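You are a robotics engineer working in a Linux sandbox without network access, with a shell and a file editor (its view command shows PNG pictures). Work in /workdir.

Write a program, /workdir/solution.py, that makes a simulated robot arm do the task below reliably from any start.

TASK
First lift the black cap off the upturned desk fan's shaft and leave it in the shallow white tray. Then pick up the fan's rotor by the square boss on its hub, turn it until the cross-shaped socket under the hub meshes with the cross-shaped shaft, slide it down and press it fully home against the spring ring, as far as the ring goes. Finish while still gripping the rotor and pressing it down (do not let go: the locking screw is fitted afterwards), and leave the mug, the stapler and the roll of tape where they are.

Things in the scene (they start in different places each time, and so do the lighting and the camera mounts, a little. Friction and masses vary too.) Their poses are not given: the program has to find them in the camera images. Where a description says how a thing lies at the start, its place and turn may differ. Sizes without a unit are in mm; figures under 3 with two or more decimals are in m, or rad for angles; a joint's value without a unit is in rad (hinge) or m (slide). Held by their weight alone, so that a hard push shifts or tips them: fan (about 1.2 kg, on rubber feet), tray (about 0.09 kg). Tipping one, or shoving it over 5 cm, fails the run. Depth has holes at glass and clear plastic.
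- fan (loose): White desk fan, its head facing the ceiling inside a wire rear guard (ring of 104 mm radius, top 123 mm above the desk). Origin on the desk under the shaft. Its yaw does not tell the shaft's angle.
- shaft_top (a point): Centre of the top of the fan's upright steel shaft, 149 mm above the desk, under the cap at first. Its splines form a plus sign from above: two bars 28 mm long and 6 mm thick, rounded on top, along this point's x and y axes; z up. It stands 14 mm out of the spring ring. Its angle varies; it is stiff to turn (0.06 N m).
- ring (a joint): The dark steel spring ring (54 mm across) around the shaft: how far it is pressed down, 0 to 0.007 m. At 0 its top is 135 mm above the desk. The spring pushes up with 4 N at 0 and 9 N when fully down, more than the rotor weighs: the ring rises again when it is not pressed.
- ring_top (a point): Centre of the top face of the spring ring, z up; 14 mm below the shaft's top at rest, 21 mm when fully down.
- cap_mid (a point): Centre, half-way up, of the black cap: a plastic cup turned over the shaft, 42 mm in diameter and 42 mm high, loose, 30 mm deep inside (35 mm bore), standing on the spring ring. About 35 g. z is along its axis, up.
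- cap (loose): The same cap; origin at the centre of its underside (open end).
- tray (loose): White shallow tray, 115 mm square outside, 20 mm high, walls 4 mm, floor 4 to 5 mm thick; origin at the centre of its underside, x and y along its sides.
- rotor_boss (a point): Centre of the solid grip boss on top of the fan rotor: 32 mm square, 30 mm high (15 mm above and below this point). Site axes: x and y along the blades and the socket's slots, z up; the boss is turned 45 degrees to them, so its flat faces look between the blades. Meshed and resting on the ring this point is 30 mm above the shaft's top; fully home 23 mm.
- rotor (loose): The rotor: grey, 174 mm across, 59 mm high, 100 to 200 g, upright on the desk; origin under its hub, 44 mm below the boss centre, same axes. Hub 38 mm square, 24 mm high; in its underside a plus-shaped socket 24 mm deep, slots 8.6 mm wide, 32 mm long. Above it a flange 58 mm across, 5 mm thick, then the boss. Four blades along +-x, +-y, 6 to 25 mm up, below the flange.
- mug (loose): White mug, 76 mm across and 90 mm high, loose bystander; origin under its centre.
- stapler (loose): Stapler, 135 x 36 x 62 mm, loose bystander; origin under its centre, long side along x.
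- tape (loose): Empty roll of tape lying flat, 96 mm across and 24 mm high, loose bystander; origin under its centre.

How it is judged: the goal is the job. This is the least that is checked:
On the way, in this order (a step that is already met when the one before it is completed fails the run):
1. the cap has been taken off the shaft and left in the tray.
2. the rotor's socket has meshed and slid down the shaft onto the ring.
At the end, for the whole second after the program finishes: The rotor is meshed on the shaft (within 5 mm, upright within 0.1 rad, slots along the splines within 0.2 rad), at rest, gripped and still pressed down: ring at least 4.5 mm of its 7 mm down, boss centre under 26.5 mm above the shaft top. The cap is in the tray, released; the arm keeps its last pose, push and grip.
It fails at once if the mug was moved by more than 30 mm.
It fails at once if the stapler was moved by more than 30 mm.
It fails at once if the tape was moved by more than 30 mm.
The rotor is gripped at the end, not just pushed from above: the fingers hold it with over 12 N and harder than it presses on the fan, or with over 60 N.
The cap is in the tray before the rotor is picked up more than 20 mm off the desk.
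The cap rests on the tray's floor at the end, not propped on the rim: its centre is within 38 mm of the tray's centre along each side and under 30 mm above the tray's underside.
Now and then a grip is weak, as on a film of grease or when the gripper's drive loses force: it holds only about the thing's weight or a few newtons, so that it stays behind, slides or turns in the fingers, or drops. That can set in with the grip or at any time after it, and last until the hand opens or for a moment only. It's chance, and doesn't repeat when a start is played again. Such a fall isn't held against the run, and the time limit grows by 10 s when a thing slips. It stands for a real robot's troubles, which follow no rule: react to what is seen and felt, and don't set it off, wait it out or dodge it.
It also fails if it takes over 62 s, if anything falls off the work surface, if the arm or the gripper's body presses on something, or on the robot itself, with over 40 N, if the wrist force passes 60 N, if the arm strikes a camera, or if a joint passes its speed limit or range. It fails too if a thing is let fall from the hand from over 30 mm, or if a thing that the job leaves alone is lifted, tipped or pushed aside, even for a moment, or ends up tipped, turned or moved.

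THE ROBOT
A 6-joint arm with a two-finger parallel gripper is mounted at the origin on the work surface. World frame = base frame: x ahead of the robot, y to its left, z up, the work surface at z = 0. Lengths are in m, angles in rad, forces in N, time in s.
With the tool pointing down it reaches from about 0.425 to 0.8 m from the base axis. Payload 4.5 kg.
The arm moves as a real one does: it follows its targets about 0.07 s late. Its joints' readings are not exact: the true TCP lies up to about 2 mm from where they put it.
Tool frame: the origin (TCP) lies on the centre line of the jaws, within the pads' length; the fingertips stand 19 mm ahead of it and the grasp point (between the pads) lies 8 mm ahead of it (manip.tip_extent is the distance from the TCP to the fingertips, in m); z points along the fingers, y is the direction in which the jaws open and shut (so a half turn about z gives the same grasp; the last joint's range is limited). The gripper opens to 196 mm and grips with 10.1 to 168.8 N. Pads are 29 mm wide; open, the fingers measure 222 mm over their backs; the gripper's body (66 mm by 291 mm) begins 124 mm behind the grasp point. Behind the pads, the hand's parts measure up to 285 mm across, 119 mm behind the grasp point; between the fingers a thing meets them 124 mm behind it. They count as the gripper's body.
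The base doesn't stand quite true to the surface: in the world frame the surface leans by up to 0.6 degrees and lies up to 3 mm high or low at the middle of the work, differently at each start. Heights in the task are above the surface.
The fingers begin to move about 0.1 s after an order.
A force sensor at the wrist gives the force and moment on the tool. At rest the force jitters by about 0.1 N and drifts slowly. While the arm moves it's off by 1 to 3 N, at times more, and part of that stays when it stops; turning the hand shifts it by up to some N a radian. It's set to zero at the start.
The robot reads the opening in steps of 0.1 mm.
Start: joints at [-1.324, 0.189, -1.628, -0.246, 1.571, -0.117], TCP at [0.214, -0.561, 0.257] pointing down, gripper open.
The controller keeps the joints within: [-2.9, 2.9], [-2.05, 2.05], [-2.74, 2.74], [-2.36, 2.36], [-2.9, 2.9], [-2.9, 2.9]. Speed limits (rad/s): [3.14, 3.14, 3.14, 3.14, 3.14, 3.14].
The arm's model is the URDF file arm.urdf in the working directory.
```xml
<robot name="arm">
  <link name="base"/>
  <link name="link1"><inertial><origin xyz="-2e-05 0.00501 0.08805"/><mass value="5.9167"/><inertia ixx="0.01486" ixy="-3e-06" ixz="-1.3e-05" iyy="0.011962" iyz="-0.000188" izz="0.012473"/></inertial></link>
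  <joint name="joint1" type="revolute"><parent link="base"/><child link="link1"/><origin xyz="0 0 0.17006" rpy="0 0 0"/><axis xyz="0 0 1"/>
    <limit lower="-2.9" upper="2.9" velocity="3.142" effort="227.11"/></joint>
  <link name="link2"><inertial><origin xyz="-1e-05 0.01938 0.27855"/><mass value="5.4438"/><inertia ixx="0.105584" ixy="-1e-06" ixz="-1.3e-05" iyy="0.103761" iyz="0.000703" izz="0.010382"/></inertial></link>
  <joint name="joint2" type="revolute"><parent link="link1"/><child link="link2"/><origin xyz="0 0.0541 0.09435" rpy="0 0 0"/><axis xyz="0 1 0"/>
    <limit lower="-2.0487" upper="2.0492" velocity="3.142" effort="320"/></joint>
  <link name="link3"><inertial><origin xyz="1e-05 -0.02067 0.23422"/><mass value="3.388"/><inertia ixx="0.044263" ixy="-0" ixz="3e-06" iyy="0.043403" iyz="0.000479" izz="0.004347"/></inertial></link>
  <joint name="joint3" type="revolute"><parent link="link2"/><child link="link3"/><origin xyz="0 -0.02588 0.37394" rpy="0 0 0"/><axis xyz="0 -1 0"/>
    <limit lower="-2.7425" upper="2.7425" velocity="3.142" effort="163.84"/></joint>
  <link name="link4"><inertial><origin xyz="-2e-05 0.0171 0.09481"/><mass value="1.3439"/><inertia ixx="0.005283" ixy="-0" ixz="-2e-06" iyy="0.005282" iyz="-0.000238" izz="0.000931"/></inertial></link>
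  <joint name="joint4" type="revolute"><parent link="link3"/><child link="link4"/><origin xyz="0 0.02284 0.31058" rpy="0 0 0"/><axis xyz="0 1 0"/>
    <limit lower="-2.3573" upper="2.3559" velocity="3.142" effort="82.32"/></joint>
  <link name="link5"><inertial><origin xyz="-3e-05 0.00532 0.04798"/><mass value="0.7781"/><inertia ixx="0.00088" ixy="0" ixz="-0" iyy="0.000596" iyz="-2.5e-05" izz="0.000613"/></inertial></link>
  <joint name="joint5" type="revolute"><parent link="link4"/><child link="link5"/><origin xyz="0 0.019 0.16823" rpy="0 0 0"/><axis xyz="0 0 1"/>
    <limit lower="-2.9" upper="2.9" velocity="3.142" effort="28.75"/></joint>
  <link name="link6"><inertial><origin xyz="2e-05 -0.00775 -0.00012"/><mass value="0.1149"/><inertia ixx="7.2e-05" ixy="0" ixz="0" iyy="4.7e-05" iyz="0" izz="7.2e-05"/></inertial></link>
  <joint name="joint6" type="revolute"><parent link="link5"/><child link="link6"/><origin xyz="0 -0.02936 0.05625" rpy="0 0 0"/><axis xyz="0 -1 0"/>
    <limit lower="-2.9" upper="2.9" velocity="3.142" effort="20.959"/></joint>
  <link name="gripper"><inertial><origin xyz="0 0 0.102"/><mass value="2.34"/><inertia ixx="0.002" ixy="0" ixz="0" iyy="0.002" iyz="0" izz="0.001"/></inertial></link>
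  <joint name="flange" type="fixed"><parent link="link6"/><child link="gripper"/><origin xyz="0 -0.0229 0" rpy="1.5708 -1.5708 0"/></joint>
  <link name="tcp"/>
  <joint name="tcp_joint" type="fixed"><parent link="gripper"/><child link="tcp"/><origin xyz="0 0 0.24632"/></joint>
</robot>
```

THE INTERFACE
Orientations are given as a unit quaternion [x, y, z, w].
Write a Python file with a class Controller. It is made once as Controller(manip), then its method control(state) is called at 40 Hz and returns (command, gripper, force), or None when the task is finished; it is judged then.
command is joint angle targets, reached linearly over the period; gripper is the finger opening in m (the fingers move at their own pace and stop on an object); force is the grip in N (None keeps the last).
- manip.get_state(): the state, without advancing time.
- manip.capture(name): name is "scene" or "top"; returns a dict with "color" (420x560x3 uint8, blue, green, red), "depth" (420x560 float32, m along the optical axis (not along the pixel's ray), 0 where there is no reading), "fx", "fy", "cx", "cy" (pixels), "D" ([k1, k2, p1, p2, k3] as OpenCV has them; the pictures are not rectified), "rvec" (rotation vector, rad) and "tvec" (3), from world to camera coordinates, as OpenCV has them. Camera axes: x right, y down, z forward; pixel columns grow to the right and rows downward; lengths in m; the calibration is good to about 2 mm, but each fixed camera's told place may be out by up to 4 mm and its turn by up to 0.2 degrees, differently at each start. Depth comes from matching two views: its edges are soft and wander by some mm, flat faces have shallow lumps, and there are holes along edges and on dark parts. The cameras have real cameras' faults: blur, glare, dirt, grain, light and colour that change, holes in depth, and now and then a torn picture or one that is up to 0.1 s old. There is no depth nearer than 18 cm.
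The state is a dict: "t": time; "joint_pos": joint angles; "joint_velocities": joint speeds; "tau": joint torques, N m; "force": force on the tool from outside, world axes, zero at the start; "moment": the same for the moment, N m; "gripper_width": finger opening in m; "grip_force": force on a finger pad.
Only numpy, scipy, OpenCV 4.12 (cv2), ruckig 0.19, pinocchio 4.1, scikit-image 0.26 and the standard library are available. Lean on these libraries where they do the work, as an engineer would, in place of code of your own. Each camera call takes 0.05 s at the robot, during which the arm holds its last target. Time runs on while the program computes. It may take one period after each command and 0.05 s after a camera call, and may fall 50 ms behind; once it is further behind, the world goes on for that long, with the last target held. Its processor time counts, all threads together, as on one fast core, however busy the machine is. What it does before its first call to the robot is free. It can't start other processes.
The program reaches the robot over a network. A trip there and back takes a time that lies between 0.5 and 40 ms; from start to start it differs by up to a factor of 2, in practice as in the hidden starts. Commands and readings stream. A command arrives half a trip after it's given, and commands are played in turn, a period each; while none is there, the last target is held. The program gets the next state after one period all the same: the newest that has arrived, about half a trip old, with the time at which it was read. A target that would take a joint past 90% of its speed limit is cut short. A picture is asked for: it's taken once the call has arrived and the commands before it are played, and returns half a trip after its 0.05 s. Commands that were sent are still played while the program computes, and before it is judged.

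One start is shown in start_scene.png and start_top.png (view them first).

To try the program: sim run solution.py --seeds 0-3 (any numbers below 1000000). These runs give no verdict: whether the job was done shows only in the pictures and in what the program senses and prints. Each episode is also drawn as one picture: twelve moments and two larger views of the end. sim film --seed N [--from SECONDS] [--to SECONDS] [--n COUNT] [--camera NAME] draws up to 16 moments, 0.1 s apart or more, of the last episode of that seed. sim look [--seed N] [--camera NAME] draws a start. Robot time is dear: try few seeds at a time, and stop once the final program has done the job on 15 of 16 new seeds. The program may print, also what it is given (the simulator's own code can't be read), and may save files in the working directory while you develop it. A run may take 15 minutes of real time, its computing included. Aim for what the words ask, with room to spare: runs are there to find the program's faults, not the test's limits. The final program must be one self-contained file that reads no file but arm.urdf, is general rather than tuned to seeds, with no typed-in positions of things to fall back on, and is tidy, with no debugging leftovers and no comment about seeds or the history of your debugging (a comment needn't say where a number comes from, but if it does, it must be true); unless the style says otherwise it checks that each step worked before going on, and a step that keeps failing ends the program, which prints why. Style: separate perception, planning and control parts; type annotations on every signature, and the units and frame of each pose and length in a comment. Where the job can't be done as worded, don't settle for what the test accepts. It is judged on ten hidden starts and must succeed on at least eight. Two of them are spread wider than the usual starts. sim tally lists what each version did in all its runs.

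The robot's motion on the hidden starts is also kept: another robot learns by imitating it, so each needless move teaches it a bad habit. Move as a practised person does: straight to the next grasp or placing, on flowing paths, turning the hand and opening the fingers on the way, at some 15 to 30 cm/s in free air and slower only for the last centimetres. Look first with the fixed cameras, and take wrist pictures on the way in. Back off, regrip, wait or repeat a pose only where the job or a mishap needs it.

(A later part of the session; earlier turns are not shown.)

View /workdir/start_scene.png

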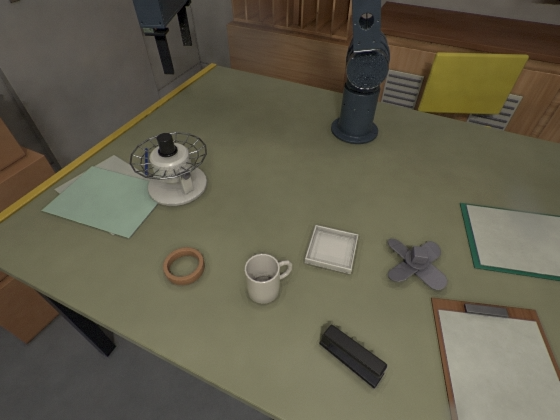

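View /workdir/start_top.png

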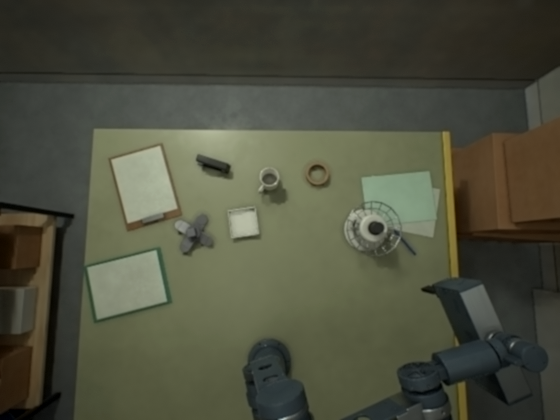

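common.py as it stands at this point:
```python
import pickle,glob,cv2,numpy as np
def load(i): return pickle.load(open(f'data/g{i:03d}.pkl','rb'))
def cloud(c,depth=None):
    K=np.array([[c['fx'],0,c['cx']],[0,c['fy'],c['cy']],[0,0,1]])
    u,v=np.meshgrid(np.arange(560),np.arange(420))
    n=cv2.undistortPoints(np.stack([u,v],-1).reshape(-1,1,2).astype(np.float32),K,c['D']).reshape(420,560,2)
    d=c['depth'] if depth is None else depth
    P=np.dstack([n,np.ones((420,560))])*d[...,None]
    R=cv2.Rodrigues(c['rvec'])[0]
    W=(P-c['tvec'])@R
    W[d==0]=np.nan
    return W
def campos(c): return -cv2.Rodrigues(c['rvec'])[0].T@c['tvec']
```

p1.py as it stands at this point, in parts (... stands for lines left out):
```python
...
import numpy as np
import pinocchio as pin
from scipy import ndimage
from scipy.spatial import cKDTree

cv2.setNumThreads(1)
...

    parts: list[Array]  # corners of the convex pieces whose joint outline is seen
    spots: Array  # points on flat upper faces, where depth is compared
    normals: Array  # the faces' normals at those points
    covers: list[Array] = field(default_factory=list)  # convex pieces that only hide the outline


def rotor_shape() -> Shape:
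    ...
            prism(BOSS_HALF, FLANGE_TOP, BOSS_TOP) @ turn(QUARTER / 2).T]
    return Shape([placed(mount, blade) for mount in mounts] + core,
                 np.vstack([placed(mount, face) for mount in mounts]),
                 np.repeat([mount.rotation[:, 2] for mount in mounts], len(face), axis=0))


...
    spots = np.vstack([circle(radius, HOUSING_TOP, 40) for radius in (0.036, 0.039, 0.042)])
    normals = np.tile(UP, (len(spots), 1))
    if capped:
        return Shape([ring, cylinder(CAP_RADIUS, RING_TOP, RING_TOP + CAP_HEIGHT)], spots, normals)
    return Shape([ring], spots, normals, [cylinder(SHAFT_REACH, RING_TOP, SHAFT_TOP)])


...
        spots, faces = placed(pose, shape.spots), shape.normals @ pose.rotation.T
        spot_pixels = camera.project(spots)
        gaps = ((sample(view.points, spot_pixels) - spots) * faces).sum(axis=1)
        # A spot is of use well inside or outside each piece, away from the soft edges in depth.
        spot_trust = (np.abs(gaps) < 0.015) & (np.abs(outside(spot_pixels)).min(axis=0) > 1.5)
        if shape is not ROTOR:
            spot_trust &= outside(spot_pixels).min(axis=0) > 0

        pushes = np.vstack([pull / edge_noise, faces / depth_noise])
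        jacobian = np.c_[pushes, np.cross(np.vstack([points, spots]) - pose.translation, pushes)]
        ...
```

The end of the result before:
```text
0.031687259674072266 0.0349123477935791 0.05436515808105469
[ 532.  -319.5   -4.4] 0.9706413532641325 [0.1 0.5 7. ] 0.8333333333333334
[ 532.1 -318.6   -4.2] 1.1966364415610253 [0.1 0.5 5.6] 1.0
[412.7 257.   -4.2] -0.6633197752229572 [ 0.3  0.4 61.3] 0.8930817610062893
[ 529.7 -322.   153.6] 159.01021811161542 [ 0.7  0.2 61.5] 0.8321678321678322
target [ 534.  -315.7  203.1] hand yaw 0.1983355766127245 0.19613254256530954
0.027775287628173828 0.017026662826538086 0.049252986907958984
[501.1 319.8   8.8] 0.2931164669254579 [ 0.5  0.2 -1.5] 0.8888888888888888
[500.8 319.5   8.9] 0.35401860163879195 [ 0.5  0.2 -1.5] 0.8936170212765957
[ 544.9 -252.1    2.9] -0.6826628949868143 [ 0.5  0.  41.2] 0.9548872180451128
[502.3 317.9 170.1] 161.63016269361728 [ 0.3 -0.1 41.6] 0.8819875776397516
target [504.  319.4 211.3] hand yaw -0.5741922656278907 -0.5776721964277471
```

```bash
cd /workdir; python - <<'E'
s=open('p1.py').read()
s=s.replace('''        # A spot is of use well inside or outside each piece, away from the soft edges in depth.
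        spot_trust = (np.abs(gaps) < 0.015) & (np.abs(outside(spot_pixels)).min(axis=0) > 1.5)
        if shape is not ROTOR:
            spot_trust &= outside(spot_pixels).min(axis=0) > 0
''','''        # A spot is of use only away from the soft edges in depth and when no other piece hides it.
        margins = outside(spot_pixels)
        spot_trust = ((np.abs(gaps) < 0.015) & (np.abs(margins).min(axis=0) > 1.5)
                      & ((margins < 0).sum(axis=0) == shape.spots_on_parts))
''')
s=s.replace('''at those points
''','''at those points
    spots_on_parts: bool  # whether the faces belong to the outlined pieces or lie around them
''')
s=s.replace("len(face), axis=0))","len(face), axis=0), True)").replace("CAP_HEIGHT)], spots, normals)","CAP_HEIGHT)], spots, normals, False)").replace("spots, normals, [cyl","spots, normals, False, [cyl")
open('p1.py','w').write(s)
E
cat > p2.py <<'E'

def register(model: Array, cloud: Array, guess: pin.SE3) -> tuple[pin.SE3, float]:
    """Iterated closest points: the pose that lays model points on a world cloud, and the mean gap (m)."""
    tree, pose, gaps = cKDTree(model), guess, np.zeros(1)
    for _ in range(15):
        gaps, nearest = tree.query(placed(pose.inverse(), cloud))
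        kept = gaps <= np.quantile(gaps, 0.9)
        source, target = model[nearest[kept]], cloud[kept]
        rotation = Rotation.align_vectors(target - target.mean(axis=0), source - source.mean(axis=0))[0].as_matrix()
        pose = pin.SE3(rotation, target.mean(axis=0) - rotation @ source.mean(axis=0))
    return pose, float(gaps.mean())


def rotor_surface() -> Array:
    """Points (m, rotor frame) over the rotor's upper side."""
    x, y = np.mgrid[-0.09:0.09:0.003, -0.09:0.09:0.003].reshape(2, -1)
    z = rotor_relief(x, y)
    across = np.where(abs(x) > abs(y), y * np.sign(x), -x * np.sign(y))
    top = np.c_[x, y, z + (z == BLADE_MID) * across * np.tan(BLADE_PITCH)][z > 0]
    boss = top[top[:, 2] == BOSS_TOP]
    return np.vstack([top] + [boss - drop * UP for drop in np.arange(0.006, 0.03, 0.006)])


class Eyes:
    """Finds the things. Poses are in the world frame, averaged over the cameras, whose told places
    are each some mm out; those named "seen" are the scene camera's own, to compare with one another."""

    def __init__(self, capture: Callable[[str], dict[str, Any]]) -> None:
        """Take the first look and find the desk, the fan with its cap, the rotor and the tray."""
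        self.capture = capture
        self.cameras: dict[str, Camera] = {}
        views = self.look()
        self.desks = [Desk.seen_in(view) for view in views]
        self.desk = Desk(np.mean([desk.slope for desk in self.desks], axis=0), np.mean([desk.level for desk in self.desks]))
        heights = HeightMap(views, self.desks)

        fans = self.fit_in_each(views, CAPPED_FAN, self.cap_on_fan(heights), 0.0)
        rotors = self.fit_in_each(views, ROTOR, *heights.match(rotor_relief, 0.09, 0.08)[:2])
        if fans[0].quality < GOOD_FIT or rotors[0].quality < GOOD_FIT:
            raise Failure("the fan with its cap or the rotor is not to be seen")
        self.fan, self.rotor = self.merge(fans), self.merge(rotors)
        self.seen_fan = fans[0].pose
        self.spline_yaw: Optional[float] = None  # rad, known once the bare shaft has been seen
        # m, from the scene camera's places to the averaged ones
        self.shift = np.mean([self.fan.translation - fans[0].pose.translation,
                              self.rotor.translation - rotors[0].pose.translation], axis=0)

        on_fan, on_rotor = cells_near(self.fan.translation, GUARD_RADIUS + 0.012), cells_near(self.rotor.translation, ROTOR_RADIUS + 0.01)
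        tall = ndimage.binary_dilation(heights.highest > 0.04, iterations=2)
        xy, yaw, score = heights.match(tray_relief, 0.085, 0.04, on_fan | on_rotor | tall)
        if score < 0.2:
            raise Failure("the tray is not to be seen")
        self.tray = self.desk.pose(xy, yaw)
        self.clutter = np.where(on_fan | on_rotor, 0, heights.highest)  # m, heights of all the other things
        # m, the heights as they are without the rotor and the cap
        self.background = np.where(on_rotor & (heights.highest < BOSS_TOP + 0.01), 0, np.minimum(heights.height, HOUSING_TOP))
        self.background[cells_near(self.fan.translation, RING_RADIUS)] = RING_TOP

    def view(self, name: str, count: int) -> View:
        frames = [self.capture(name) for _ in range(count)]
        if name not in self.cameras:
            self.cameras[name] = Camera(frames[0])
        return View(self.cameras[name], frames)

    def look(self) -> list[View]:
        return [self.view("scene", 3), self.view("top", 2)]

    @staticmethod
    def cap_on_fan(heights: HeightMap) -> Array:
        """Rough place (x, y) of the cap: the highest part of the one broad thing as tall as the housing."""
        broad = ndimage.gaussian_filter((heights.height > HOUSING_TOP - 0.012).astype(float), 0.025 / MAP_CELL)
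        xy = MAP_XY[np.unravel_index(broad.argmax(), MAP_SIZE)]
        top = cells_near(xy, 0.045) & (heights.highest > RING_TOP + CAP_HEIGHT - 0.01)
        return MAP_XY[top].mean(axis=0) if top.sum() > 30 else xy

    def fit_in_each(self, views: Sequence[View], shape: Shape, xy: Array, yaw: float) -> list[Fit]:
        """Fit a thing that stands on the desk in each view; a poor fit is tried again from places around."""
        fits = []
        for view, desk in zip(views, self.desks):
            best = Fit(desk.pose(xy, yaw), 0.0)
            for nudge in 0.008 * np.array([(0, 0), (1, 0), (-1, 0), (0, 1), (0, -1)]):
                if best.quality < (0.7 if view is views[0] else GOOD_FIT):
                    best = max(best, fit_shape(view, shape, desk.pose(xy + nudge, yaw)), key=lambda fit: fit.quality)
            fits.append(best)
        return fits

    def merge(self, fits: Sequence[Fit]) -> pin.SE3:
        """One pose on the desk from the cameras' fits; the top camera's counts if it is sound."""
        scene, top = (fit.pose.translation[:2] for fit in fits)
        sound = fits[1].quality > GOOD_FIT and np.linalg.norm(top - scene) < 0.018
        return self.desk.pose((scene + top) / 2 if sound else scene, yaw_of(fits[0].pose))

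    def study_shaft(self, view: View) -> None:
        """Measure the bare ring's place and the splines' angle in a view of the scene camera."""
        fit = fit_shape(view, BARE_FAN, self.seen_fan)
        if fit.quality > GOOD_FIT:
            self.seen_fan = fit.pose
            self.spline_yaw = spline_angle(view, fit.pose)

    def tray_looks_empty(self, view: View) -> bool:
        """Whether the tray's floor is in plain view with nothing as tall as the cap on it."""
        points = view.points[::2, ::2].reshape(-1, 3)
        inside = (np.abs(placed(self.tray.inverse(), points)[:, :2]) < TRAY_HALF - 0.012).all(axis=1)
        heights = self.desks[0].height(points[inside])
        centre = view.camera.project(self.tray.translation + 0.03 * UP)
        floor_seen = self.desks[0].height(sample(view.points, centre))[0] < TRAY_RIM
        return bool(floor_seen and ((heights > TRAY_RIM + 0.005) & (heights < 0.07)).sum() < 4)

    def in_tray(self, cap_top: Array) -> bool:
        """Whether a cap with its top at this world point rests on the tray's floor."""
        local = self.tray.actInv(cap_top)
        return bool(np.abs(local[:2]).max() < 0.036 and local[2] < TRAY_FLOOR + CAP_HEIGHT + 0.004)

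    def held_rotor(self, expected: pin.SE3) -> Optional[pin.SE3]:
        """Seen pose of the rotor in the hand; it may have slid or turned from the expected seen pose."""
        view = self.view("scene", 3)
        best = fit_shape(view, ROTOR, expected, 0.02)
        for sag in (0.006, 0.012, 0.018, -0.006):
            if best.quality < 0.7:
                guess = pin.SE3(expected.rotation, expected.translation - sag * UP)
                best = max(best, fit_shape(view, ROTOR, guess, 0.1), key=lambda fit: fit.quality)
        if best.quality < 0.6:
            reach = np.linalg.norm(view.points - placed(expected, BLADE_MID * UP), axis=2)
            height = self.desks[0].height(view.points)
            cloud = view.points[(reach < ROTOR_RADIUS + 0.01) & (height > SHAFT_TOP - 0.01)
                                & (view.points[..., 2] < expected.translation[2] + BOSS_TOP)]
            best = max(best, self.rotor_from_cloud(view, cloud, [expected]), key=lambda fit: fit.quality)
        return best.pose if best.quality > GOOD_FIT else None

    @staticmethod
    def rotor_from_cloud(view: View, cloud: Array, guesses: Sequence[pin.SE3]) -> Fit:
        """Fit the rotor, however it leans, starting from the world points that are taken to be its."""
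        if len(cloud) < 100:
            return Fit(guesses[0], 0.0)
        surface, cloud = rotor_surface(), cloud[::len(cloud) // 300 + 1].astype(float)
        pose = min((register(surface, cloud, guess) for guess in guesses), key=lambda result: result[1])[0]
        return fit_shape(view, ROTOR, fit_shape(view, ROTOR, pose, 0.2).pose, 0.2)

    def newcomer(self, heights: HeightMap, rise: float, ignored: Array) -> Array:
        """Mask of the largest solid patch that stands higher than the background by the given rise (m)."""
        raised = (heights.height - ndimage.median_filter(self.background, 3) > rise) & ~ignored
        labels, count = ndimage.label(ndimage.binary_opening(raised, iterations=2))
        return labels == 1 + np.bincount(labels.ravel(), minlength=count + 2)[1:].argmax()

    def find_cap(self) -> Optional[pin.SE3]:
        """Pose of the middle of the top of a cap that was lost, whichever way up it lies."""
        heights = HeightMap(self.look(), self.desks)
        patch = self.newcomer(heights, 0.02, cells_near(self.rotor.translation, 0.03))
        if patch.sum() < 25:
            return None
        top = np.quantile(heights.height[patch], 0.8)
        body = ndimage.binary_dilation(patch, iterations=2) & (np.abs(heights.highest - top) < 0.012)
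        return self.desk.pose(MAP_XY[body].mean(axis=0), 0.0, top)

    def find_rotor(self) -> Optional[pin.SE3]:
        """Pose of a rotor that was lost: on the desk, or leaning on something with its boss up."""
        views = self.look()
        heights = HeightMap(views, self.desks)
        xy, yaw, score = heights.match(rotor_relief, 0.09, 0.08)
        best = fit_shape(views[0], ROTOR, self.desks[0].pose(xy, yaw), 0.1)
        if score < 0.6 or best.quality < 0.7:
            patch = self.newcomer(heights, 0.009, cells_near(self.tray.translation, 0.03) & (heights.height < 0.052))
            if patch.any():
                points = views[0].points[np.isfinite(views[0].depth)]
                cells = tuple(np.clip(np.round((points[:, :2] - MAP_CORNER) / MAP_CELL).astype(int), 0, np.array(MAP_SIZE) - 1).T)
                height = self.desks[0].height(points)
                cloud = points[patch[cells] & (height > heights.height[cells] - 0.01) & (height < MAP_CEILING)]
                centre = np.r_[MAP_XY[patch].mean(axis=0), np.median(heights.height[patch]) - BLADE_MID]
                guesses = [pin.SE3(turn(angle), centre) for angle in np.radians([0, 22, 45, 67])]
                best = max(best, self.rotor_from_cloud(views[0], cloud, guesses), key=lambda fit: fit.quality)
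        if best.quality < GOOD_FIT:
            return None
        return pin.SE3(best.pose.rotation, best.pose.translation + self.shift)


# ======================================================================================
# Planning
# ======================================================================================
# A hand pose is an array [x, y, z, yaw, lean x, lean y]: the TCP in the world (m), the turn of the
# downward hand about its own axis, and then a rotation vector about world x and y (rad).
# A post is a row [x, y, radius, z] (m). For an obstacle it is an upright cylinder in the world
# with its top at z; for a part of the hand, one placed from the TCP with its bottom at z.

PERIOD = 0.025  # s
TRAVEL_SPEED, TURN_SPEED, ACCELERATION = 0.28, 1.4, 0.7  # m/s, rad/s, m/s^2
CLEARANCE = 0.012  # m, kept between the moving hand and everything else
REACH = (0.33, 0.84)  # m from the base axis
WRIST_ROOM = 2.0  # rad, most yaw of the hand from its bearing, which leaves the last joint room to twist


def hand_frame(pose: Array) -> pin.SE3:
    """World frame at the TCP with z up the hand and y along the jaws."""
    return pin.SE3(pin.exp3(np.r_[pose[4:], 0]) @ turn(pose[3]), pose[:3].copy())


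class Kinematics:
    """The arm's model."""

    def __init__(self) -> None:
        self.model = pin.buildModelFromUrdf("arm.urdf")
        self.data = self.model.createData()
        self.tcp = self.model.getFrameId("tcp")
        self.flip = np.diag([1.0, -1.0, -1.0])  # from hand_frame's axes to the tool's

    def tool(self, joints: Array) -> pin.SE3:
        pin.framesForwardKinematics(self.model, self.data, joints)
        return self.data.oMf[self.tcp].copy()

    def pose(self, joints: Array) -> Array:
        """Hand pose at the joint angles."""
        tool = self.tool(joints)
        lean = lean_of(-tool.rotation[:, 2])
        level = pin.exp3(-np.r_[lean, 0]) @ tool.rotation
        return np.r_[tool.translation, np.arctan2(level[1, 0], level[0, 0]), lean]

    def joints(self, pose: Array, near: Array) -> Array:
        """Joint angles for a hand pose close to the one at the angles given."""
        rotation, joints = hand_frame(pose).rotation @ self.flip, near
        for _ in range(3):
            tool = self.tool(joints)
            error = np.r_[pose[:3] - tool.translation, pin.log3(rotation @ tool.rotation.T)]
            jacobian = pin.computeFrameJacobian(self.model, self.data, joints, self.tcp, pin.LOCAL_WORLD_ALIGNED)
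            joints = joints + np.linalg.solve(jacobian.T @ jacobian + 1e-6 * np.eye(6), jacobian.T @ error)
        if np.abs(joints - near).max() > 2.6 * PERIOD or (np.abs(joints) > self.model.upperPositionLimit - 0.005).any():
            raise Failure("the path leaves the arm's range")
        return joints


def hand_posts(opening: float, tip: float, load: Optional[tuple[float, float]] = None) -> Array:
    """Posts for the fingers, the gripper's body and a load (radius, depth of its underside below the TCP)."""
    posts = [(0, side * (opening / 2 + 0.006), 0.016, -tip) for side in (-1, 1)]
    posts += [(0, y, 0.042, 0.11) for y in np.linspace(-0.118, 0.118, 5)]
    return np.array(posts + ([(0, 0, load[0], -load[1])] if load else []))


def obstacle_posts(eyes: Eyes, extra: Sequence[tuple[pin.SE3, float, float]]) -> Array:
    """Posts for the fan, the clutter and extra things given as (pose, radius, top above that pose)."""
    pooled = ndimage.maximum_filter(eyes.clutter, 3)[::3, ::3]
    xy, heights = MAP_XY[::3, ::3][pooled > 0.018], pooled[pooled > 0.018]
    clutter = np.c_[xy, np.full(len(xy), 0.008), heights + xy @ eyes.desk.slope + eyes.desk.level]
    things = [(eyes.fan, GUARD_RADIUS, GUARD_TOP), (eyes.fan, RING_RADIUS, RING_TOP), (eyes.fan, SHAFT_REACH, SHAFT_TOP), *extra]
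    return np.vstack([clutter] + [np.r_[pose.translation[:2], radius, pose.translation[2] + top] for pose, radius, top in things])


def clearances(poses: Array, hand: Array, obstacles: Array) -> Array:
    """For each hand pose, the least gap (m) between the hand's posts and the obstacles."""
    gaps = np.full(len(poses), np.inf)
    centres = obstacles[:, 0] + 1j * obstacles[:, 1]
    for x, y, radius, bottom in hand:
        tall = obstacles[:, 3] > poses[:, 2].min() + bottom - 0.05
        if tall.any():
            places = poses[:, 0] + 1j * poses[:, 1] + (x + 1j * y) * np.exp(1j * poses[:, 3])
            aside = np.abs(places[:, None] - centres[tall]) - radius - obstacles[tall, 2]
            above = poses[:, 2:3] + bottom - obstacles[tall, 3]
            gaps = np.minimum(gaps, np.maximum(aside, above).min(axis=1))
    return gaps


def choose_pose(position: Array, lean: Array, yaws: Array, preferred: float, hand: Array, obstacles: Array) -> Array:
    """The hand pose at a position with, of the yaws allowed, the least turn that leaves room around the hand."""
    if not REACH[0] < np.hypot(*position[:2]) < REACH[1]:
        raise Failure("the thing is out of the arm's reach")
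    yaws = yaws[np.abs(yaws - np.arctan2(position[1], position[0])) < WRIST_ROOM]
    poses = np.array([np.r_[position, yaw, lean] for yaw in yaws])
    crowding = np.maximum(0.025 - clearances(poses, hand, obstacles), 0)
    return poses[np.argmin(np.abs(yaws - preferred) + 150 * crowding)]


def curve(start: Array, goal: Array, bulges: tuple[float, float], count: int) -> Array:
    """Poses along a cubic Bezier curve that leaves upward and arrives downward, turning on the way."""
    u = np.linspace(0, 1, count)[:, None]
    a, b = start[:3], goal[:3]
    places = (1 - u) ** 3 * a + 3 * u * (1 - u) ** 2 * (a + bulges[0] * UP) + 3 * u ** 2 * (1 - u) * (b + bulges[1] * UP) + u ** 3 * b
    share = distances_along(places)[:, None]
    share /= share[-1]
    return np.c_[places, start[3:] + (goal[3:] - start[3:]) * share ** 2 * (3 - 2 * share)]


def distances_along(path: Array) -> Array:
    return np.r_[0, np.cumsum(np.maximum(np.linalg.norm(np.diff(path[:, :3], axis=0), axis=1), 1e-9))]


def raised(pose: Array, distance: float) -> Array:
    """The hand pose drawn back along the hand's own axis."""
    return np.r_[hand_frame(pose).act(distance * UP), pose[3:]]


def transfer_path(start: Array, goal: Array, leave: float, enter: float, hand: Array, obstacles: Array) -> Array:
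    """Poses along the shortest clear path that backs straight out by at least `leave`, arcs over,
    and comes straight in by at least `enter` (m)."""
    span = np.linalg.norm(goal[:2] - start[:2])
    bulges = np.array([0.07, 0.15, 0.25, 0.4]) * np.clip(span, 0.1, 0.45)
    options = [(raised(start, leave + out), raised(goal, enter + into), pair)
               for out, into in product((0, 0.03, 0.06, 0.1, 0.14), repeat=2)
               for pair in product(bulges if leave + out else [0.0], bulges)]
    arcs = [curve(*option, 24) for option in options]
    lengths = np.array([distances_along(np.vstack([start, arc, goal]))[-1] for arc in arcs])
    middle = (start[:2] + goal[:2]) / 2
    obstacles = obstacles[np.linalg.norm(obstacles[:, :2] - middle, axis=1) < span / 2 + 0.3]
    best, widest = 0, -np.inf
    for index in np.argsort(lengths):
        gap = clearances(arcs[index], hand, obstacles).min()
        if gap > widest:
            best, widest = index, gap
        if gap >= CLEARANCE:
            break
    arc = curve(*options[best], 100)
    way_out = np.linspace(start, arc[0], int(np.linalg.norm(arc[0, :3] - start[:3]) / 0.002), endpoint=False)
    way_in = np.linspace(goal, arc[-1], int(np.linalg.norm(arc[-1, :3] - goal[:3]) / 0.002), endpoint=False)[::-1]
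    return np.vstack([way_out, arc, way_in])


def timed(path: Array, end_speed: float = 0.0) -> Array:
    """The path's poses, one per period: brisk in between, easing off in bends and for the last centimetres."""
    along = distances_along(path)
    steps = np.diff(along)
    rates = np.gradient(path, along, axis=0)
    bend = np.linalg.norm(np.gradient(rates[:, :3], along, axis=0), axis=1)
    speed = np.minimum.reduce([np.full(len(path), TRAVEL_SPEED), np.sqrt(1.3 * ACCELERATION / (bend + 1e-6)),
                               TURN_SPEED / (np.linalg.norm(rates[:, 3:], axis=1) + 1e-6),
                               0.05 + 6 * along, 0.025 + 4 * (along[-1] - along)])
    speed[0], speed[-1] = 0.0, end_speed
    for i in range(len(steps)):
        speed[i + 1] = min(speed[i + 1], np.sqrt(speed[i] ** 2 + 2 * ACCELERATION * steps[i]))
    for i in reversed(range(len(steps))):
        speed[i] = min(speed[i], np.sqrt(speed[i + 1] ** 2 + 2 * ACCELERATION * steps[i]))
    times = np.r_[0, np.cumsum(2 * steps / (speed[1:] + speed[:-1]))]
    ticks = np.arange(-PERIOD, times[-1] + 3 * PERIOD, PERIOD)
    poses = np.stack([np.interp(ticks, times, column) for column in path.T], axis=1)
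    poses = ndimage.uniform_filter1d(poses, 5, axis=0, mode="nearest")
    return poses[ticks < times[-1] - PERIOD] if end_speed else np.vstack([poses, path[-1]])


# ======================================================================================
# Control
# ======================================================================================

CAP_GRIP, ROTOR_GRIP = 20.0, 90.0  # N
CAP_OPENING, ROTOR_OPENING = 0.072, 0.064  # m
CAP_BITE, BOSS_BITE = 0.028, 0.023  # m, how far the fingertips reach down past the thing's top
HOVER = 0.009  # m, from the shaft's top to the rotor's underside when the two are compared
SEEK_FORCE, PRESS_FORCE = 4.0, 17.0  # N; the ring is fully down at 9 N
WRIST_LEVER = 0.29  # m, from the force sensor to the held thing's contact
LOOK_HEIGHT = 0.25  # m, world z of the TCP at which the fingers are above the height map
TRIES = 4


class Slip(Exception):
    """The thing is not, or no longer, between the fingers."""


class Hand:
    """Streams the arm's and gripper's targets and reads what they feel."""

    def __init__(self, state: dict[str, Any]) -> None:
        self.kinematics = Kinematics()
        self.joints = np.array(state["joint_pos"], float)
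        self.pose = self.kinematics.pose(self.joints)  # hand pose last ordered
        self.opening, self.grip = float(state["gripper_width"]), CAP_GRIP  # m, N
        self.least_width = 0.0  # m, below this opening the held thing is gone; 0 with an empty hand
        self.wrenches: deque[Array] = deque(maxlen=12)  # latest forces (N) and moments (N m), world axes
        self.zero = np.zeros(6)
        self.update(state)

    def update(self, state: dict[str, Any]) -> None:
        self.state = state
        self.position = self.kinematics.tool(np.asarray(state["joint_pos"], float)).translation  # m, TCP as read
        self.wrenches.append(np.r_[state["force"], state["moment"]])

    def tare(self) -> None:
        self.zero = np.mean(list(self.wrenches)[-4:], axis=0)

    @property
    def push(self) -> float:
        """Upward force (N) on the hand since the last tare."""
        return float(self.wrenches[-1][2] - self.zero[2])

    @property
    def jolt(self) -> float:
        """Upward force (N) on the hand above that of the last moments."""
        return float(self.wrenches[-1][2] - np.median([wrench[2] for wrench in self.wrenches]))

    @property
    def lost(self) -> bool:
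        return self.state["gripper_width"] < self.least_width

    @property
    def firm(self) -> bool:
        return self.state["grip_force"] > 0.8 * self.grip

    def give_way(self) -> Array:
        """Rate of the hand pose that yields to sideways loads and to twist. The loads are taken
        from the moments, which unlike the forces stay true when the hand moves and turns."""
        moment = self.wrenches[-1][3:] - self.zero[3:]
        load = np.array([-moment[1] / WRIST_LEVER, moment[0] / WRIST_LEVER, 0, moment[2], 0, 0])
        slack, limit = np.array([0.15, 0.15, 0, 0.015, 0, 0]), np.array([0.01, 0.01, 0, 0.15, 0, 0])
        return np.clip((load - np.clip(load, -slack, slack)) * [0.0012, 0.0012, 0, 2.0, 0, 0], -limit, limit)

    def order(self, pose: Array) -> Command:
        self.joints, self.pose = self.kinematics.joints(pose, self.joints), pose
        return self.joints.copy(), self.opening, self.grip

    def creep(self, rate: Array) -> Command:
        if self.lost:
            raise Slip
        return self.order(self.pose + rate * PERIOD)

    def hold(self, seconds: float) -> Steps:
        for _ in range(round(seconds / PERIOD)):
            yield self.order(self.pose)

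    def open(self, opening: float) -> Steps:
        """Let go, and wait until the fingers are clear of the thing."""
        clear = min(self.state["gripper_width"] + 0.006, opening - 0.002)
        self.opening, self.least_width = opening, 0.0
        for _ in range(40):
            yield self.order(self.pose)
            if self.state["gripper_width"] > clear:
                return
        raise Failure("the fingers do not open")

    def close(self, grip: float, least_width: float, yielding: bool = False) -> Steps:
        """Grip a thing; a grip that does not reach its force is made afresh."""
        for _ in range(TRIES):
            self.opening, self.grip, self.least_width = 0.0, grip, least_width
            steady = 0
            for _ in range(36):
                yield self.creep(self.give_way() * yielding)
                steady = steady + 1 if self.firm else 0
                if steady >= 3:
                    return
            yield from self.open(self.state["gripper_width"] + 0.012)
        raise Failure("the gripper does not reach its force")

    def follow(self, poses: Array, yielding_for: float = 0.0) -> Steps:
        """Play timed poses, giving way sideways over the first `yielding_for` m. Returns False if it
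        stopped because something was met on the way down; raises Slip if the load is lost."""
        along = distances_along(poses)
        offset, previous = np.zeros(6), self.pose
        for pose, gone in zip(poses, along):
            if self.lost:
                rate = self.pose - previous
                for share in np.linspace(1, 0, 8)[1:]:
                    yield self.order(self.pose + rate * share)
                raise Slip
            if pose[2] < self.pose[2] and along[-1] - gone < 0.04 and self.jolt > 8.0:
                yield from self.stop_here()
                return False
            if gone < yielding_for:
                offset[:2] += self.give_way()[:2] * PERIOD
            else:
                offset *= 0.9
            previous = self.pose
            yield self.order(pose + offset)
        return True

    def stop_here(self) -> Steps:
        """Take the target back to the height that the arm, which lags behind it, has reached."""
        for z in np.linspace(self.pose[2], self.position[2], 4)[1:]:
            yield self.order(np.r_[self.pose[:2], z, self.pose[3:]])

    def glide(self, goal: Array, end_speed: float = 0.0) -> Steps:
        """A short straight move."""
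        return (yield from self.follow(timed(np.linspace(self.pose, goal, 40), end_speed)))

    def touch_down(self, speed: float, limit: float) -> Steps:
        """Go down until something is felt or the limit (m) is used up."""
        for _ in range(round(limit / speed / PERIOD)):
            if self.jolt > 2.0:
                yield from self.stop_here()
                return
            yield self.creep(np.r_[-speed * UP, 0, 0, 0])


class Controller:
    """The job, step by step."""

    def __init__(self, manip: Any) -> None:
        self.manip = manip
        self.tip = float(manip.tip_extent)  # m, from the TCP to the fingertips
        self.hand = Hand(manip.get_state())
        self.eyes: Eyes
        self.steps = self.job()

    def control(self, state: dict[str, Any]) -> Optional[Command]:
        self.hand.update(state)
        try:
            return next(self.steps, None)
        except Failure as failure:
            print(f"Stopped: {failure}.")
            return None

    def job(self) -> Steps:
        self.eyes = eyes = Eyes(self.manip.capture)
        yield from self.stow_cap(eyes.fan * pin.SE3(np.eye(3), (RING_TOP + CAP_HEIGHT) * UP))
        for _ in range(TRIES):
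            try:
                yield from self.grip_rotor()
                if not (yield from self.check_cap_and_shaft()):
                    continue
                yield from self.fit_rotor()
                print("Done: the cap is in the tray and the rotor is held fully home.")
                return
            except Slip:
                print("The rotor slipped; looking for it.")
                eyes.rotor = yield from self.search(eyes.find_rotor, ROTOR_OPENING, "rotor with its boss up")
        raise Failure("the rotor could not be kept in the hand")

    def obstacles(self, cap: Optional[pin.SE3] = None, rotor: bool = True) -> Array:
        """Obstacle posts, with the cap (pose of its top) and the rotor if they are not in the hand."""
        extra = [(self.eyes.rotor, ROTOR_RADIUS, FLANGE_TOP), (self.eyes.rotor, 0.023, BOSS_TOP)] if rotor else []
        return obstacle_posts(self.eyes, extra + ([(cap, CAP_RADIUS, 0.0)] if cap is not None else []))

    def stowed_cap(self) -> pin.SE3:
        """Pose of the cap's top when it stands in the middle of the tray."""
        return self.eyes.tray * pin.SE3(np.eye(3), (TRAY_FLOOR + CAP_HEIGHT) * UP)

    def rotor_grasp(self) -> Array:
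        """Hand pose with the pads on two faces of the boss."""
        rotor = self.eyes.rotor
        lean = lean_of(rotor.rotation[:, 2])
        if np.linalg.norm(lean) > 0.7:
            raise Failure("the rotor lies too steeply to be picked up")
        yaw = yaw_of(pin.SE3(pin.exp3(-np.r_[lean, 0]) @ rotor.rotation, np.zeros(3)))
        return choose_pose(rotor.act((BOSS_TOP - BOSS_BITE + self.tip) * UP), lean, yaw + QUARTER * np.arange(-4.5, 5),
                           self.hand.pose[3], hand_posts(ROTOR_OPENING, self.tip), self.obstacles(rotor=False))

    def stow_cap(self, cap: pin.SE3) -> Steps:
        """Take the cap, whose top has the given pose, and stand it in the tray."""
        hand, eyes = self.hand, self.eyes
        to_tcp, any_yaw = (self.tip - CAP_BITE) * UP, np.radians(np.arange(-180, 180, 10))
        opening = CAP_OPENING
        for _ in range(TRIES):
            # The cap is round, so the hand takes the turn that the tray and the rotor will need.
            fingers, obstacles, next_yaw = hand_posts(opening, self.tip), self.obstacles(), self.rotor_grasp()[3]
            release = choose_pose(self.stowed_cap().act(to_tcp), eyes.desk.lean, next_yaw + any_yaw, next_yaw,
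                                  fingers, obstacles[obstacles[:, 3] > eyes.tray.translation[2] + TRAY_RIM + 0.01])
            grasp = choose_pose(cap.act(to_tcp), eyes.desk.lean, release[3] + any_yaw, release[3], fingers, obstacles)
            try:
                hand.opening = opening
                yield from hand.follow(timed(transfer_path(hand.pose, grasp, 0.0, CAP_BITE + 0.005, fingers, self.obstacles(cap))))
                yield from hand.hold(0.05)
                hand.tare()
                yield from hand.close(CAP_GRIP, 0.033, yielding=True)
                laden = hand_posts(2 * CAP_RADIUS, self.tip, (CAP_RADIUS, CAP_HEIGHT - CAP_BITE + self.tip))
                path = transfer_path(hand.pose, raised(release, 0.004), 0.027, 0.026, laden, obstacles)
                if (yield from hand.follow(timed(path, 0.015), yielding_for=0.02)):
                    yield from hand.touch_down(0.015, 0.014)
                yield from hand.open(ROTOR_OPENING)
                return
            except Slip:
                print("The cap slipped; looking for it.")
                opening = CAP_OPENING + 0.012
                cap = yield from self.search(eyes.find_cap, opening, "cap")
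                if eyes.in_tray(cap.translation):
                    return
        raise Failure("the cap could not be kept in the hand")

    def search(self, find: Callable[[], Optional[pin.SE3]], opening: float, name: str) -> Steps:
        """Rise, and step aside if need be, until a lost thing is seen lying still; returns its pose."""
        hand = self.hand
        hand.opening, hand.least_width = opening, 0.0
        above = np.r_[hand.pose[:2], max(hand.pose[2] + 0.005, LOOK_HEIGHT), hand.pose[3], self.eyes.desk.lean]
        for swing in np.array([0.0, -0.5, 0.5]) * (1 if above[1] < 0 else -1):
            yield from hand.glide(np.r_[turn(swing) @ above[:3], above[3] + swing, above[4:]])
            yield from hand.hold(0.15)
            before = find()
            for _ in range(6):
                if before is None:
                    break
                now = find()
                if now is not None and np.linalg.norm(now.translation - before.translation) < 0.004:
                    return now
                before = now
        raise Failure(f"no {name} is to be seen")

    def grip_rotor(self) -> Steps:
        """Bring the fingers around the boss and start them closing."""
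        hand = self.hand
        leave = CAP_BITE + 0.006 if hand.pose[2] < LOOK_HEIGHT - 0.01 else 0.0
        path = transfer_path(hand.pose, self.rotor_grasp(), leave, BOSS_BITE + 0.008,
                             hand_posts(ROTOR_OPENING, self.tip), self.obstacles(self.stowed_cap()))
        hand.opening = ROTOR_OPENING
        if not (yield from hand.follow(timed(path))):
            yield from hand.glide(raised(hand.pose, 0.004))
        hand.opening, hand.grip = 0.0, ROTOR_GRIP
        yield hand.order(hand.pose)

    def check_cap_and_shaft(self) -> Steps:
        """While the fingers close, look at the bare shaft and the tray. Returns False if the cap was
        not there, and the hand had to leave the rotor to fetch it."""
        view = self.eyes.view("scene", 5)
        if not self.eyes.tray_looks_empty(view):
            self.eyes.study_shaft(view)
            return True
        print("The cap is not in the tray; looking for it.")
        yield self.hand.order(self.hand.pose)
        yield from self.hand.open(ROTOR_OPENING)
        cap = yield from self.search(self.eyes.find_cap, CAP_OPENING, "cap")
        if not self.eyes.in_tray(cap.translation):
            yield from self.stow_cap(cap)
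        return False

    def fit_rotor(self) -> Steps:
        """Carry the rotor over the shaft, line the two up in the picture, mesh them and press home."""
        hand, eyes = self.hand, self.eyes
        yield from hand.close(ROTOR_GRIP, 0.026)
        drop = BOSS_TOP - BOSS_BITE + self.tip  # m, from the TCP to the rotor's underside
        in_hand = pin.SE3(turn(QUARTER / 2), -drop * UP)
        laden, obstacles = hand_posts(2 * BOSS_HALF, self.tip, (ROTOR_RADIUS, drop)), self.obstacles(self.stowed_cap(), rotor=False)
        yaws = (hand.pose[3] if eyes.spline_yaw is None else eyes.spline_yaw + QUARTER / 2) + QUARTER * np.arange(-4, 5)
        hover = choose_pose(eyes.fan.act((SHAFT_TOP + HOVER + drop) * UP), eyes.desk.lean, yaws, hand.pose[3], laden, obstacles)
        if not (yield from hand.follow(timed(transfer_path(hand.pose, hover, 0.012, 0.016, laden, obstacles)))):
            yield from hand.glide(raised(hand.pose, HOVER))
        for _ in range(TRIES):
            yield from hand.hold(0.15)
            hand.tare()
            expected = hand_frame(hand.pose) * in_hand
            expected.translation = expected.translation + eyes.seen_fan.translation - eyes.fan.translation
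            seen = eyes.held_rotor(expected)
            level = self.lined_up(expected if seen is None else seen)
            yield from hand.glide(raised(level, 0.002), 0.012)
            if (yield from self.mesh(level)) and (yield from self.press_home(level[2] - (SHAFT_TOP - RING_TOP + RING_TRAVEL))):
                return
            print("The rotor did not go home; lifting it to line it up again.")
            yield from hand.glide(np.r_[hand.pose[:2], level[2] + HOVER, hand.pose[3:]])
        raise Failure("the rotor does not go down the shaft")

    def lined_up(self, seen: pin.SE3) -> Array:
        """Hand pose that puts the rotor, now at this seen pose, with its socket square on the shaft's top."""
        pose, eyes = self.hand.pose, self.eyes
        upright = eyes.seen_fan.rotation[:, 2]
        righting = np.cross(seen.rotation[:, 2], upright)
        righting *= np.linalg.norm(righting) > 0.035  # less is within the fit's noise and the socket's play
        righted = pin.SE3(pin.exp3(righting) @ seen.rotation, seen.translation)
        twist = 0.0 if eyes.spline_yaw is None else wrap(eyes.spline_yaw - yaw_of(righted), QUARTER)
        rotation = turn(twist) @ pin.exp3(righting)
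        shift = eyes.fan.translation - eyes.seen_fan.translation
        position = eyes.seen_fan.act(SHAFT_TOP * UP) + shift + rotation @ (pose[:3] - seen.translation - shift)
        return np.r_[position, pose[3] + twist, lean_of(rotation @ hand_frame(pose).rotation[:, 2])]

    def mesh(self, level: Array) -> Steps:
        """Lower the socket from the hand pose at which it is level with the shaft's top, giving way to
        the splines; if it rests on them, turn it to and fro ever wider. Returns whether it meshed."""
        hand = self.hand
        swings = deque(level[3] + np.array([0.12, -0.12, 0.35, -0.35, 0.8, -0.8]))
        touched, stuck = False, 0.0
        while level[2] - hand.position[2] < 0.006:
            touched |= hand.push > SEEK_FORCE / 2
            stuck += PERIOD * touched
            rate = hand.give_way()
            rate[2] = np.clip((hand.push - SEEK_FORCE) * 0.0015, -0.01, 0.01) if touched else -0.014
            if stuck > 0.5 and hand.push > SEEK_FORCE / 3:
                if abs(swings[0] - hand.pose[3]) < 0.02:
                    swings.popleft()
                if not swings or stuck > 9.0:
                    return False
                rate[3] = 0.5 * np.sign(swings[0] - hand.pose[3])
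            yield hand.creep(rate)
        return True

    def press_home(self, home: float) -> Steps:
        """Slide the meshed rotor down until the ring stops, with the TCP near world z `home` (m), and
        hold the push. A grip that gives way is made afresh. Returns whether it is firmly home."""
        hand = self.hand
        for _ in range(TRIES):
            heights: deque[float] = deque(maxlen=10)
            for _ in range(round(4.0 / PERIOD)):
                gap = hand.position[2] - home
                heights.append(hand.position[2] if hand.push > PRESS_FORCE - 3 else np.nan)
                stopped = len(heights) == heights.maxlen and np.ptp(heights) < 0.0004
                if stopped and abs(gap) < 0.003 and hand.firm:
                    return True
                if gap < -0.0035 or stopped and gap < 0.003:
                    break
                rate = hand.give_way()
                rate[2] = (hand.push - PRESS_FORCE) * 0.0003 - min(3 * max(gap - 0.002, 0), 0.02) * (hand.push < 11)
                yield hand.creep(rate)
            else:
                return False
            print("The grip gave way on the boss; gripping afresh.")
            home = yield from self.regrip(home)
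        raise Failure("the grip keeps giving way")

    def regrip(self, home: float) -> Steps:
        """Ease off, let the ring carry the meshed rotor and grip its boss anew; returns the new `home`."""
        hand = self.hand
        yield from hand.glide(np.r_[hand.pose[:2], home + RING_TRAVEL, hand.pose[3:]])
        yield from hand.open(2 * BOSS_HALF + 0.014)
        yield from hand.hold(0.1)
        hand.tare()
        yield from hand.close(ROTOR_GRIP, 0.026)
        return home
E
sed -i 's/^from scipy.spatial import cKDTree/from scipy.spatial import cKDTree\nfrom scipy.spatial.transform import Rotation/' p1.py
cat p1.py p2.py > solution.py
cat > devtail.py <<'E'

import pickle as _pk, os as _os, time as _tm, sys as _sys
_Base=Controller
PROBE=False; FAULT=None
class _M:
    def __init__(s,m,c): s.m=m; s.c=c; s.tip_extent=m.tip_extent
    def get_state(s): return s.m.get_state()
    def capture(s,n):
        f=s.m.capture(n); s.c.pics.append((len(s.c.log),n,f)); return f
class Controller(_Base):
    def __init__(s,manip):
        s.log=[]; s.pics=[]; s.info={}; s.ph=''; s.fault_state={}
        super().__init__(_M(manip,s))
        s.steps=s.all()
    def phase(s):
        g=s.steps; names=[]
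        while g is not None and hasattr(g,'gi_code'):
            names.append(g.gi_code.co_name); g=g.gi_yieldfrom
        return '/'.join(names[2:] or names)
    def lined_up(s,seen):
        r=super().lined_up(seen); s.info.setdefault('level',[]).append(r); s.info.setdefault('seen',[]).append((seen.homogeneous,s.hand.pose.copy()))
        print('corr',np.round((r-s.hand.pose)*1e3,1),'lean',np.round(lean_of(seen.rotation[:,2])-s.eyes.desk.lean,3)); return r
    def all(s):
        yield from s.job()
        h=s.hand; print('t_done',round(h.state['t'],2),'final-level',np.round((np.r_[h.position,h.pose[3]]-s.info['level'][-1][:4])*1e3,1),'push',round(h.push,1),'grip',round(h.state['grip_force'],1))
        if PROBE:
            yield from s.probe()
    def probe(s):
        h=s.hand
        yield from h.hold(1.0); print('push after 1s',round(h.push,1))
        yield from h.glide(raised(h.pose,.0095)); yield from h.hold(.3); c=h.pose.copy(); res=[]
        for ax in(0,1):
            e=[]
            for sg in(1,-1):
                for i in range(120):
                    m=h.wrenches[-1][3:]-h.zero[3:]; F=np.array([-m[1],m[0]])/WRIST_LEVER
                    if F[ax]*sg<-1.2 and i>6: break
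                    r=np.zeros(6); r[ax]=sg*.004; yield h.creep(r)
                e.append(h.position[ax])
            c[ax]=np.mean(e); res+= [c[ax]-s.info['level'][-1][ax],e[0]-e[1]]; yield from h.glide(c+np.r_[0,0,1e-5,0,0,0]); yield from h.hold(.1)
        s.info['truth']=c; print('PROBE dx,play,dy,play',np.round(np.array(res)*1e3,2))
    def control(s,st):
        r=super().control(st); ph=s.phase()
        s.log.append((ph,st,s.hand.pose.copy(),s.hand.position.copy(),s.hand.zero.copy()))
        if r is not None and FAULT: r=FAULT(s,ph,st,r)
        if r is None:
            e=getattr(s,'eyes',None)
            if e: s.info.update(fan=e.fan.homogeneous,seen_fan=e.seen_fan.homogeneous,spline=e.spline_yaw,tray=e.tray.homogeneous,rotor=e.rotor.homogeneous)
            n=f'logs/{int(_tm.time()*10)%10**7}.pkl'; _pk.dump((s.log,s.pics,s.info),open(n,'wb')); print(n)
        return r
E
cat > mk.sh <<'E'
#!/bin/bash
# mk.sh out.py 'extra code'
cat solution.py devtail.py > $1; echo "$2" >> $1
E
chmod +x mk.sh
cat > t6.py <<'E'
from common import *; import solution as S, time, sys
np.set_printoptions(precision=1,suppress=True,linewidth=200)
om=S.HeightMap.match; of=S.fit_shape
def m(*a,**k):
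    r=om(*a,**k); print('m%.2f'%r[2],end=' '); return r
def f(*a,**k):
    r=of(*a,**k); print('q%.2f'%r.quality,end=' '); return r
S.HeightMap.match=m; S.fit_shape=f
for i in range(12):
    d=load(i); it={n:iter(d[n]) for n in('scene','top')}; t=time.process_time()
    e=S.Eyes(lambda n:next(it[n])); t1=time.process_time()
    class M: tip_extent=.019; get_state=lambda s:d['state']; capture=lambda s,n:d[n][0]
    c=S.Controller(M()); c.eyes=e; g=c.stow_cap(e.fan*S.pin.SE3(np.eye(3),.177*S.UP)); t2=time.process_time(); next(g)
    print('|',e.fan.translation*1e3,e.rotor.translation*1e3,e.tray.translation*1e3,e.shift*1e3,len(c.obstacles()),'%.2f %.2f'%(t1-t,time.process_time()-t2))
E
OMP_NUM_THREADS=1 python t6.py
```

```text
q0.88 q0.97 m0.83 q0.95 q0.74 m0.38 | [504.5 320.1   7.4] [ 549.7 -251.5    3. ] [506.   4.   5.] [ 3.9  0.3 -0.9] 428 4.04 0.08
q0.84 q0.88 m0.89 q0.98 q0.69 m0.46 | [ 393.5 -194.5   -5.2] [484.5 299.6  -3.4] [478.   96.   -3.8] [-0.3 -2.  -0.1] 361 1.03 0.06
q0.81 q0.70 m0.82 q0.97 q0.61 m0.41 | [468.3 253.6   2.2] [ 465.5 -220.1   -2.6] [582.    8.    0.1] [ 3.3 -1.1  3.7] 416 2.09 0.06
q0.84 q0.71 m0.86 q0.91 q0.78 m0.37 | [ 530.9 -317.1   -4.1] [413.  260.   -1.8] [458.  -44.   -2.8] [-0.4  2.7  1.4] 385 1.90 0.05
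q0.86 q0.74 m0.88 q0.85 q0.88 m0.48 | [584.7 240.5   5.7] [ 490.4 -287.7    6.5] [622.   60.    5.6] [-0.6 -0.2  1. ] 394 0.94 0.08
q0.83 q0.59 m0.88 q0.91 q0.77 m0.49 | [ 510.1 -299.3   -2.1] [574.2 257.7   2.4] [502.  -32.    0.1] [0.  0.8 1.3] 372 2.71 0.06
q0.71 q0.62 m0.84 q0.75 q0.73 m0.31 | [499.7 274.1   0.6] [ 589.1 -298.8    1.3] [ 502.  -108.     1.2] [-2.3 -0.9  0.8] 369 1.20 0.10
q0.85 q0.88 m0.86 q0.96 q0.81 m0.30 | [ 409.5 -124.8    1.5] [586.9 308.9   6.3] [606.  -32.    3.5] [-0.5 -2.4  0.2] 328 1.09 0.04
q0.94 q0.62 m0.82 q0.91 q0.65 m0.27 | [477.9 293.2   3.5] [ 640.3 -313.4    2.2] [498.  -76.    3.3] [-1.7 -0.9 -0.7] 370 0.72 0.08
q0.81 q0.86 m0.88 q0.88 q0.82 m0.45 | [443.6 242.4  -0.7] [ 446.5 -211.1    0.9] [466.    8.    0.2] [-2.1  0.5  1.9] 395 0.65 0.06
q0.91 q0.77 m0.83 q0.95 q0.70 m0.33 | [ 427.5 -100.    -0.6] [469.6 199.7  -1.5] [642.  -88.   -1.6] [ 4.7 -1.   2.2] 409 0.76 0.04
q0.88 q0.74 m0.88 q0.91 q0.77 m0.30 | [604.5 242.3   1.6] [ 504.4 -347.4   -1.4] [638.  -20.   -0.1] [ 1.5 -0.7  1.2] 389 0.58 0.06
```

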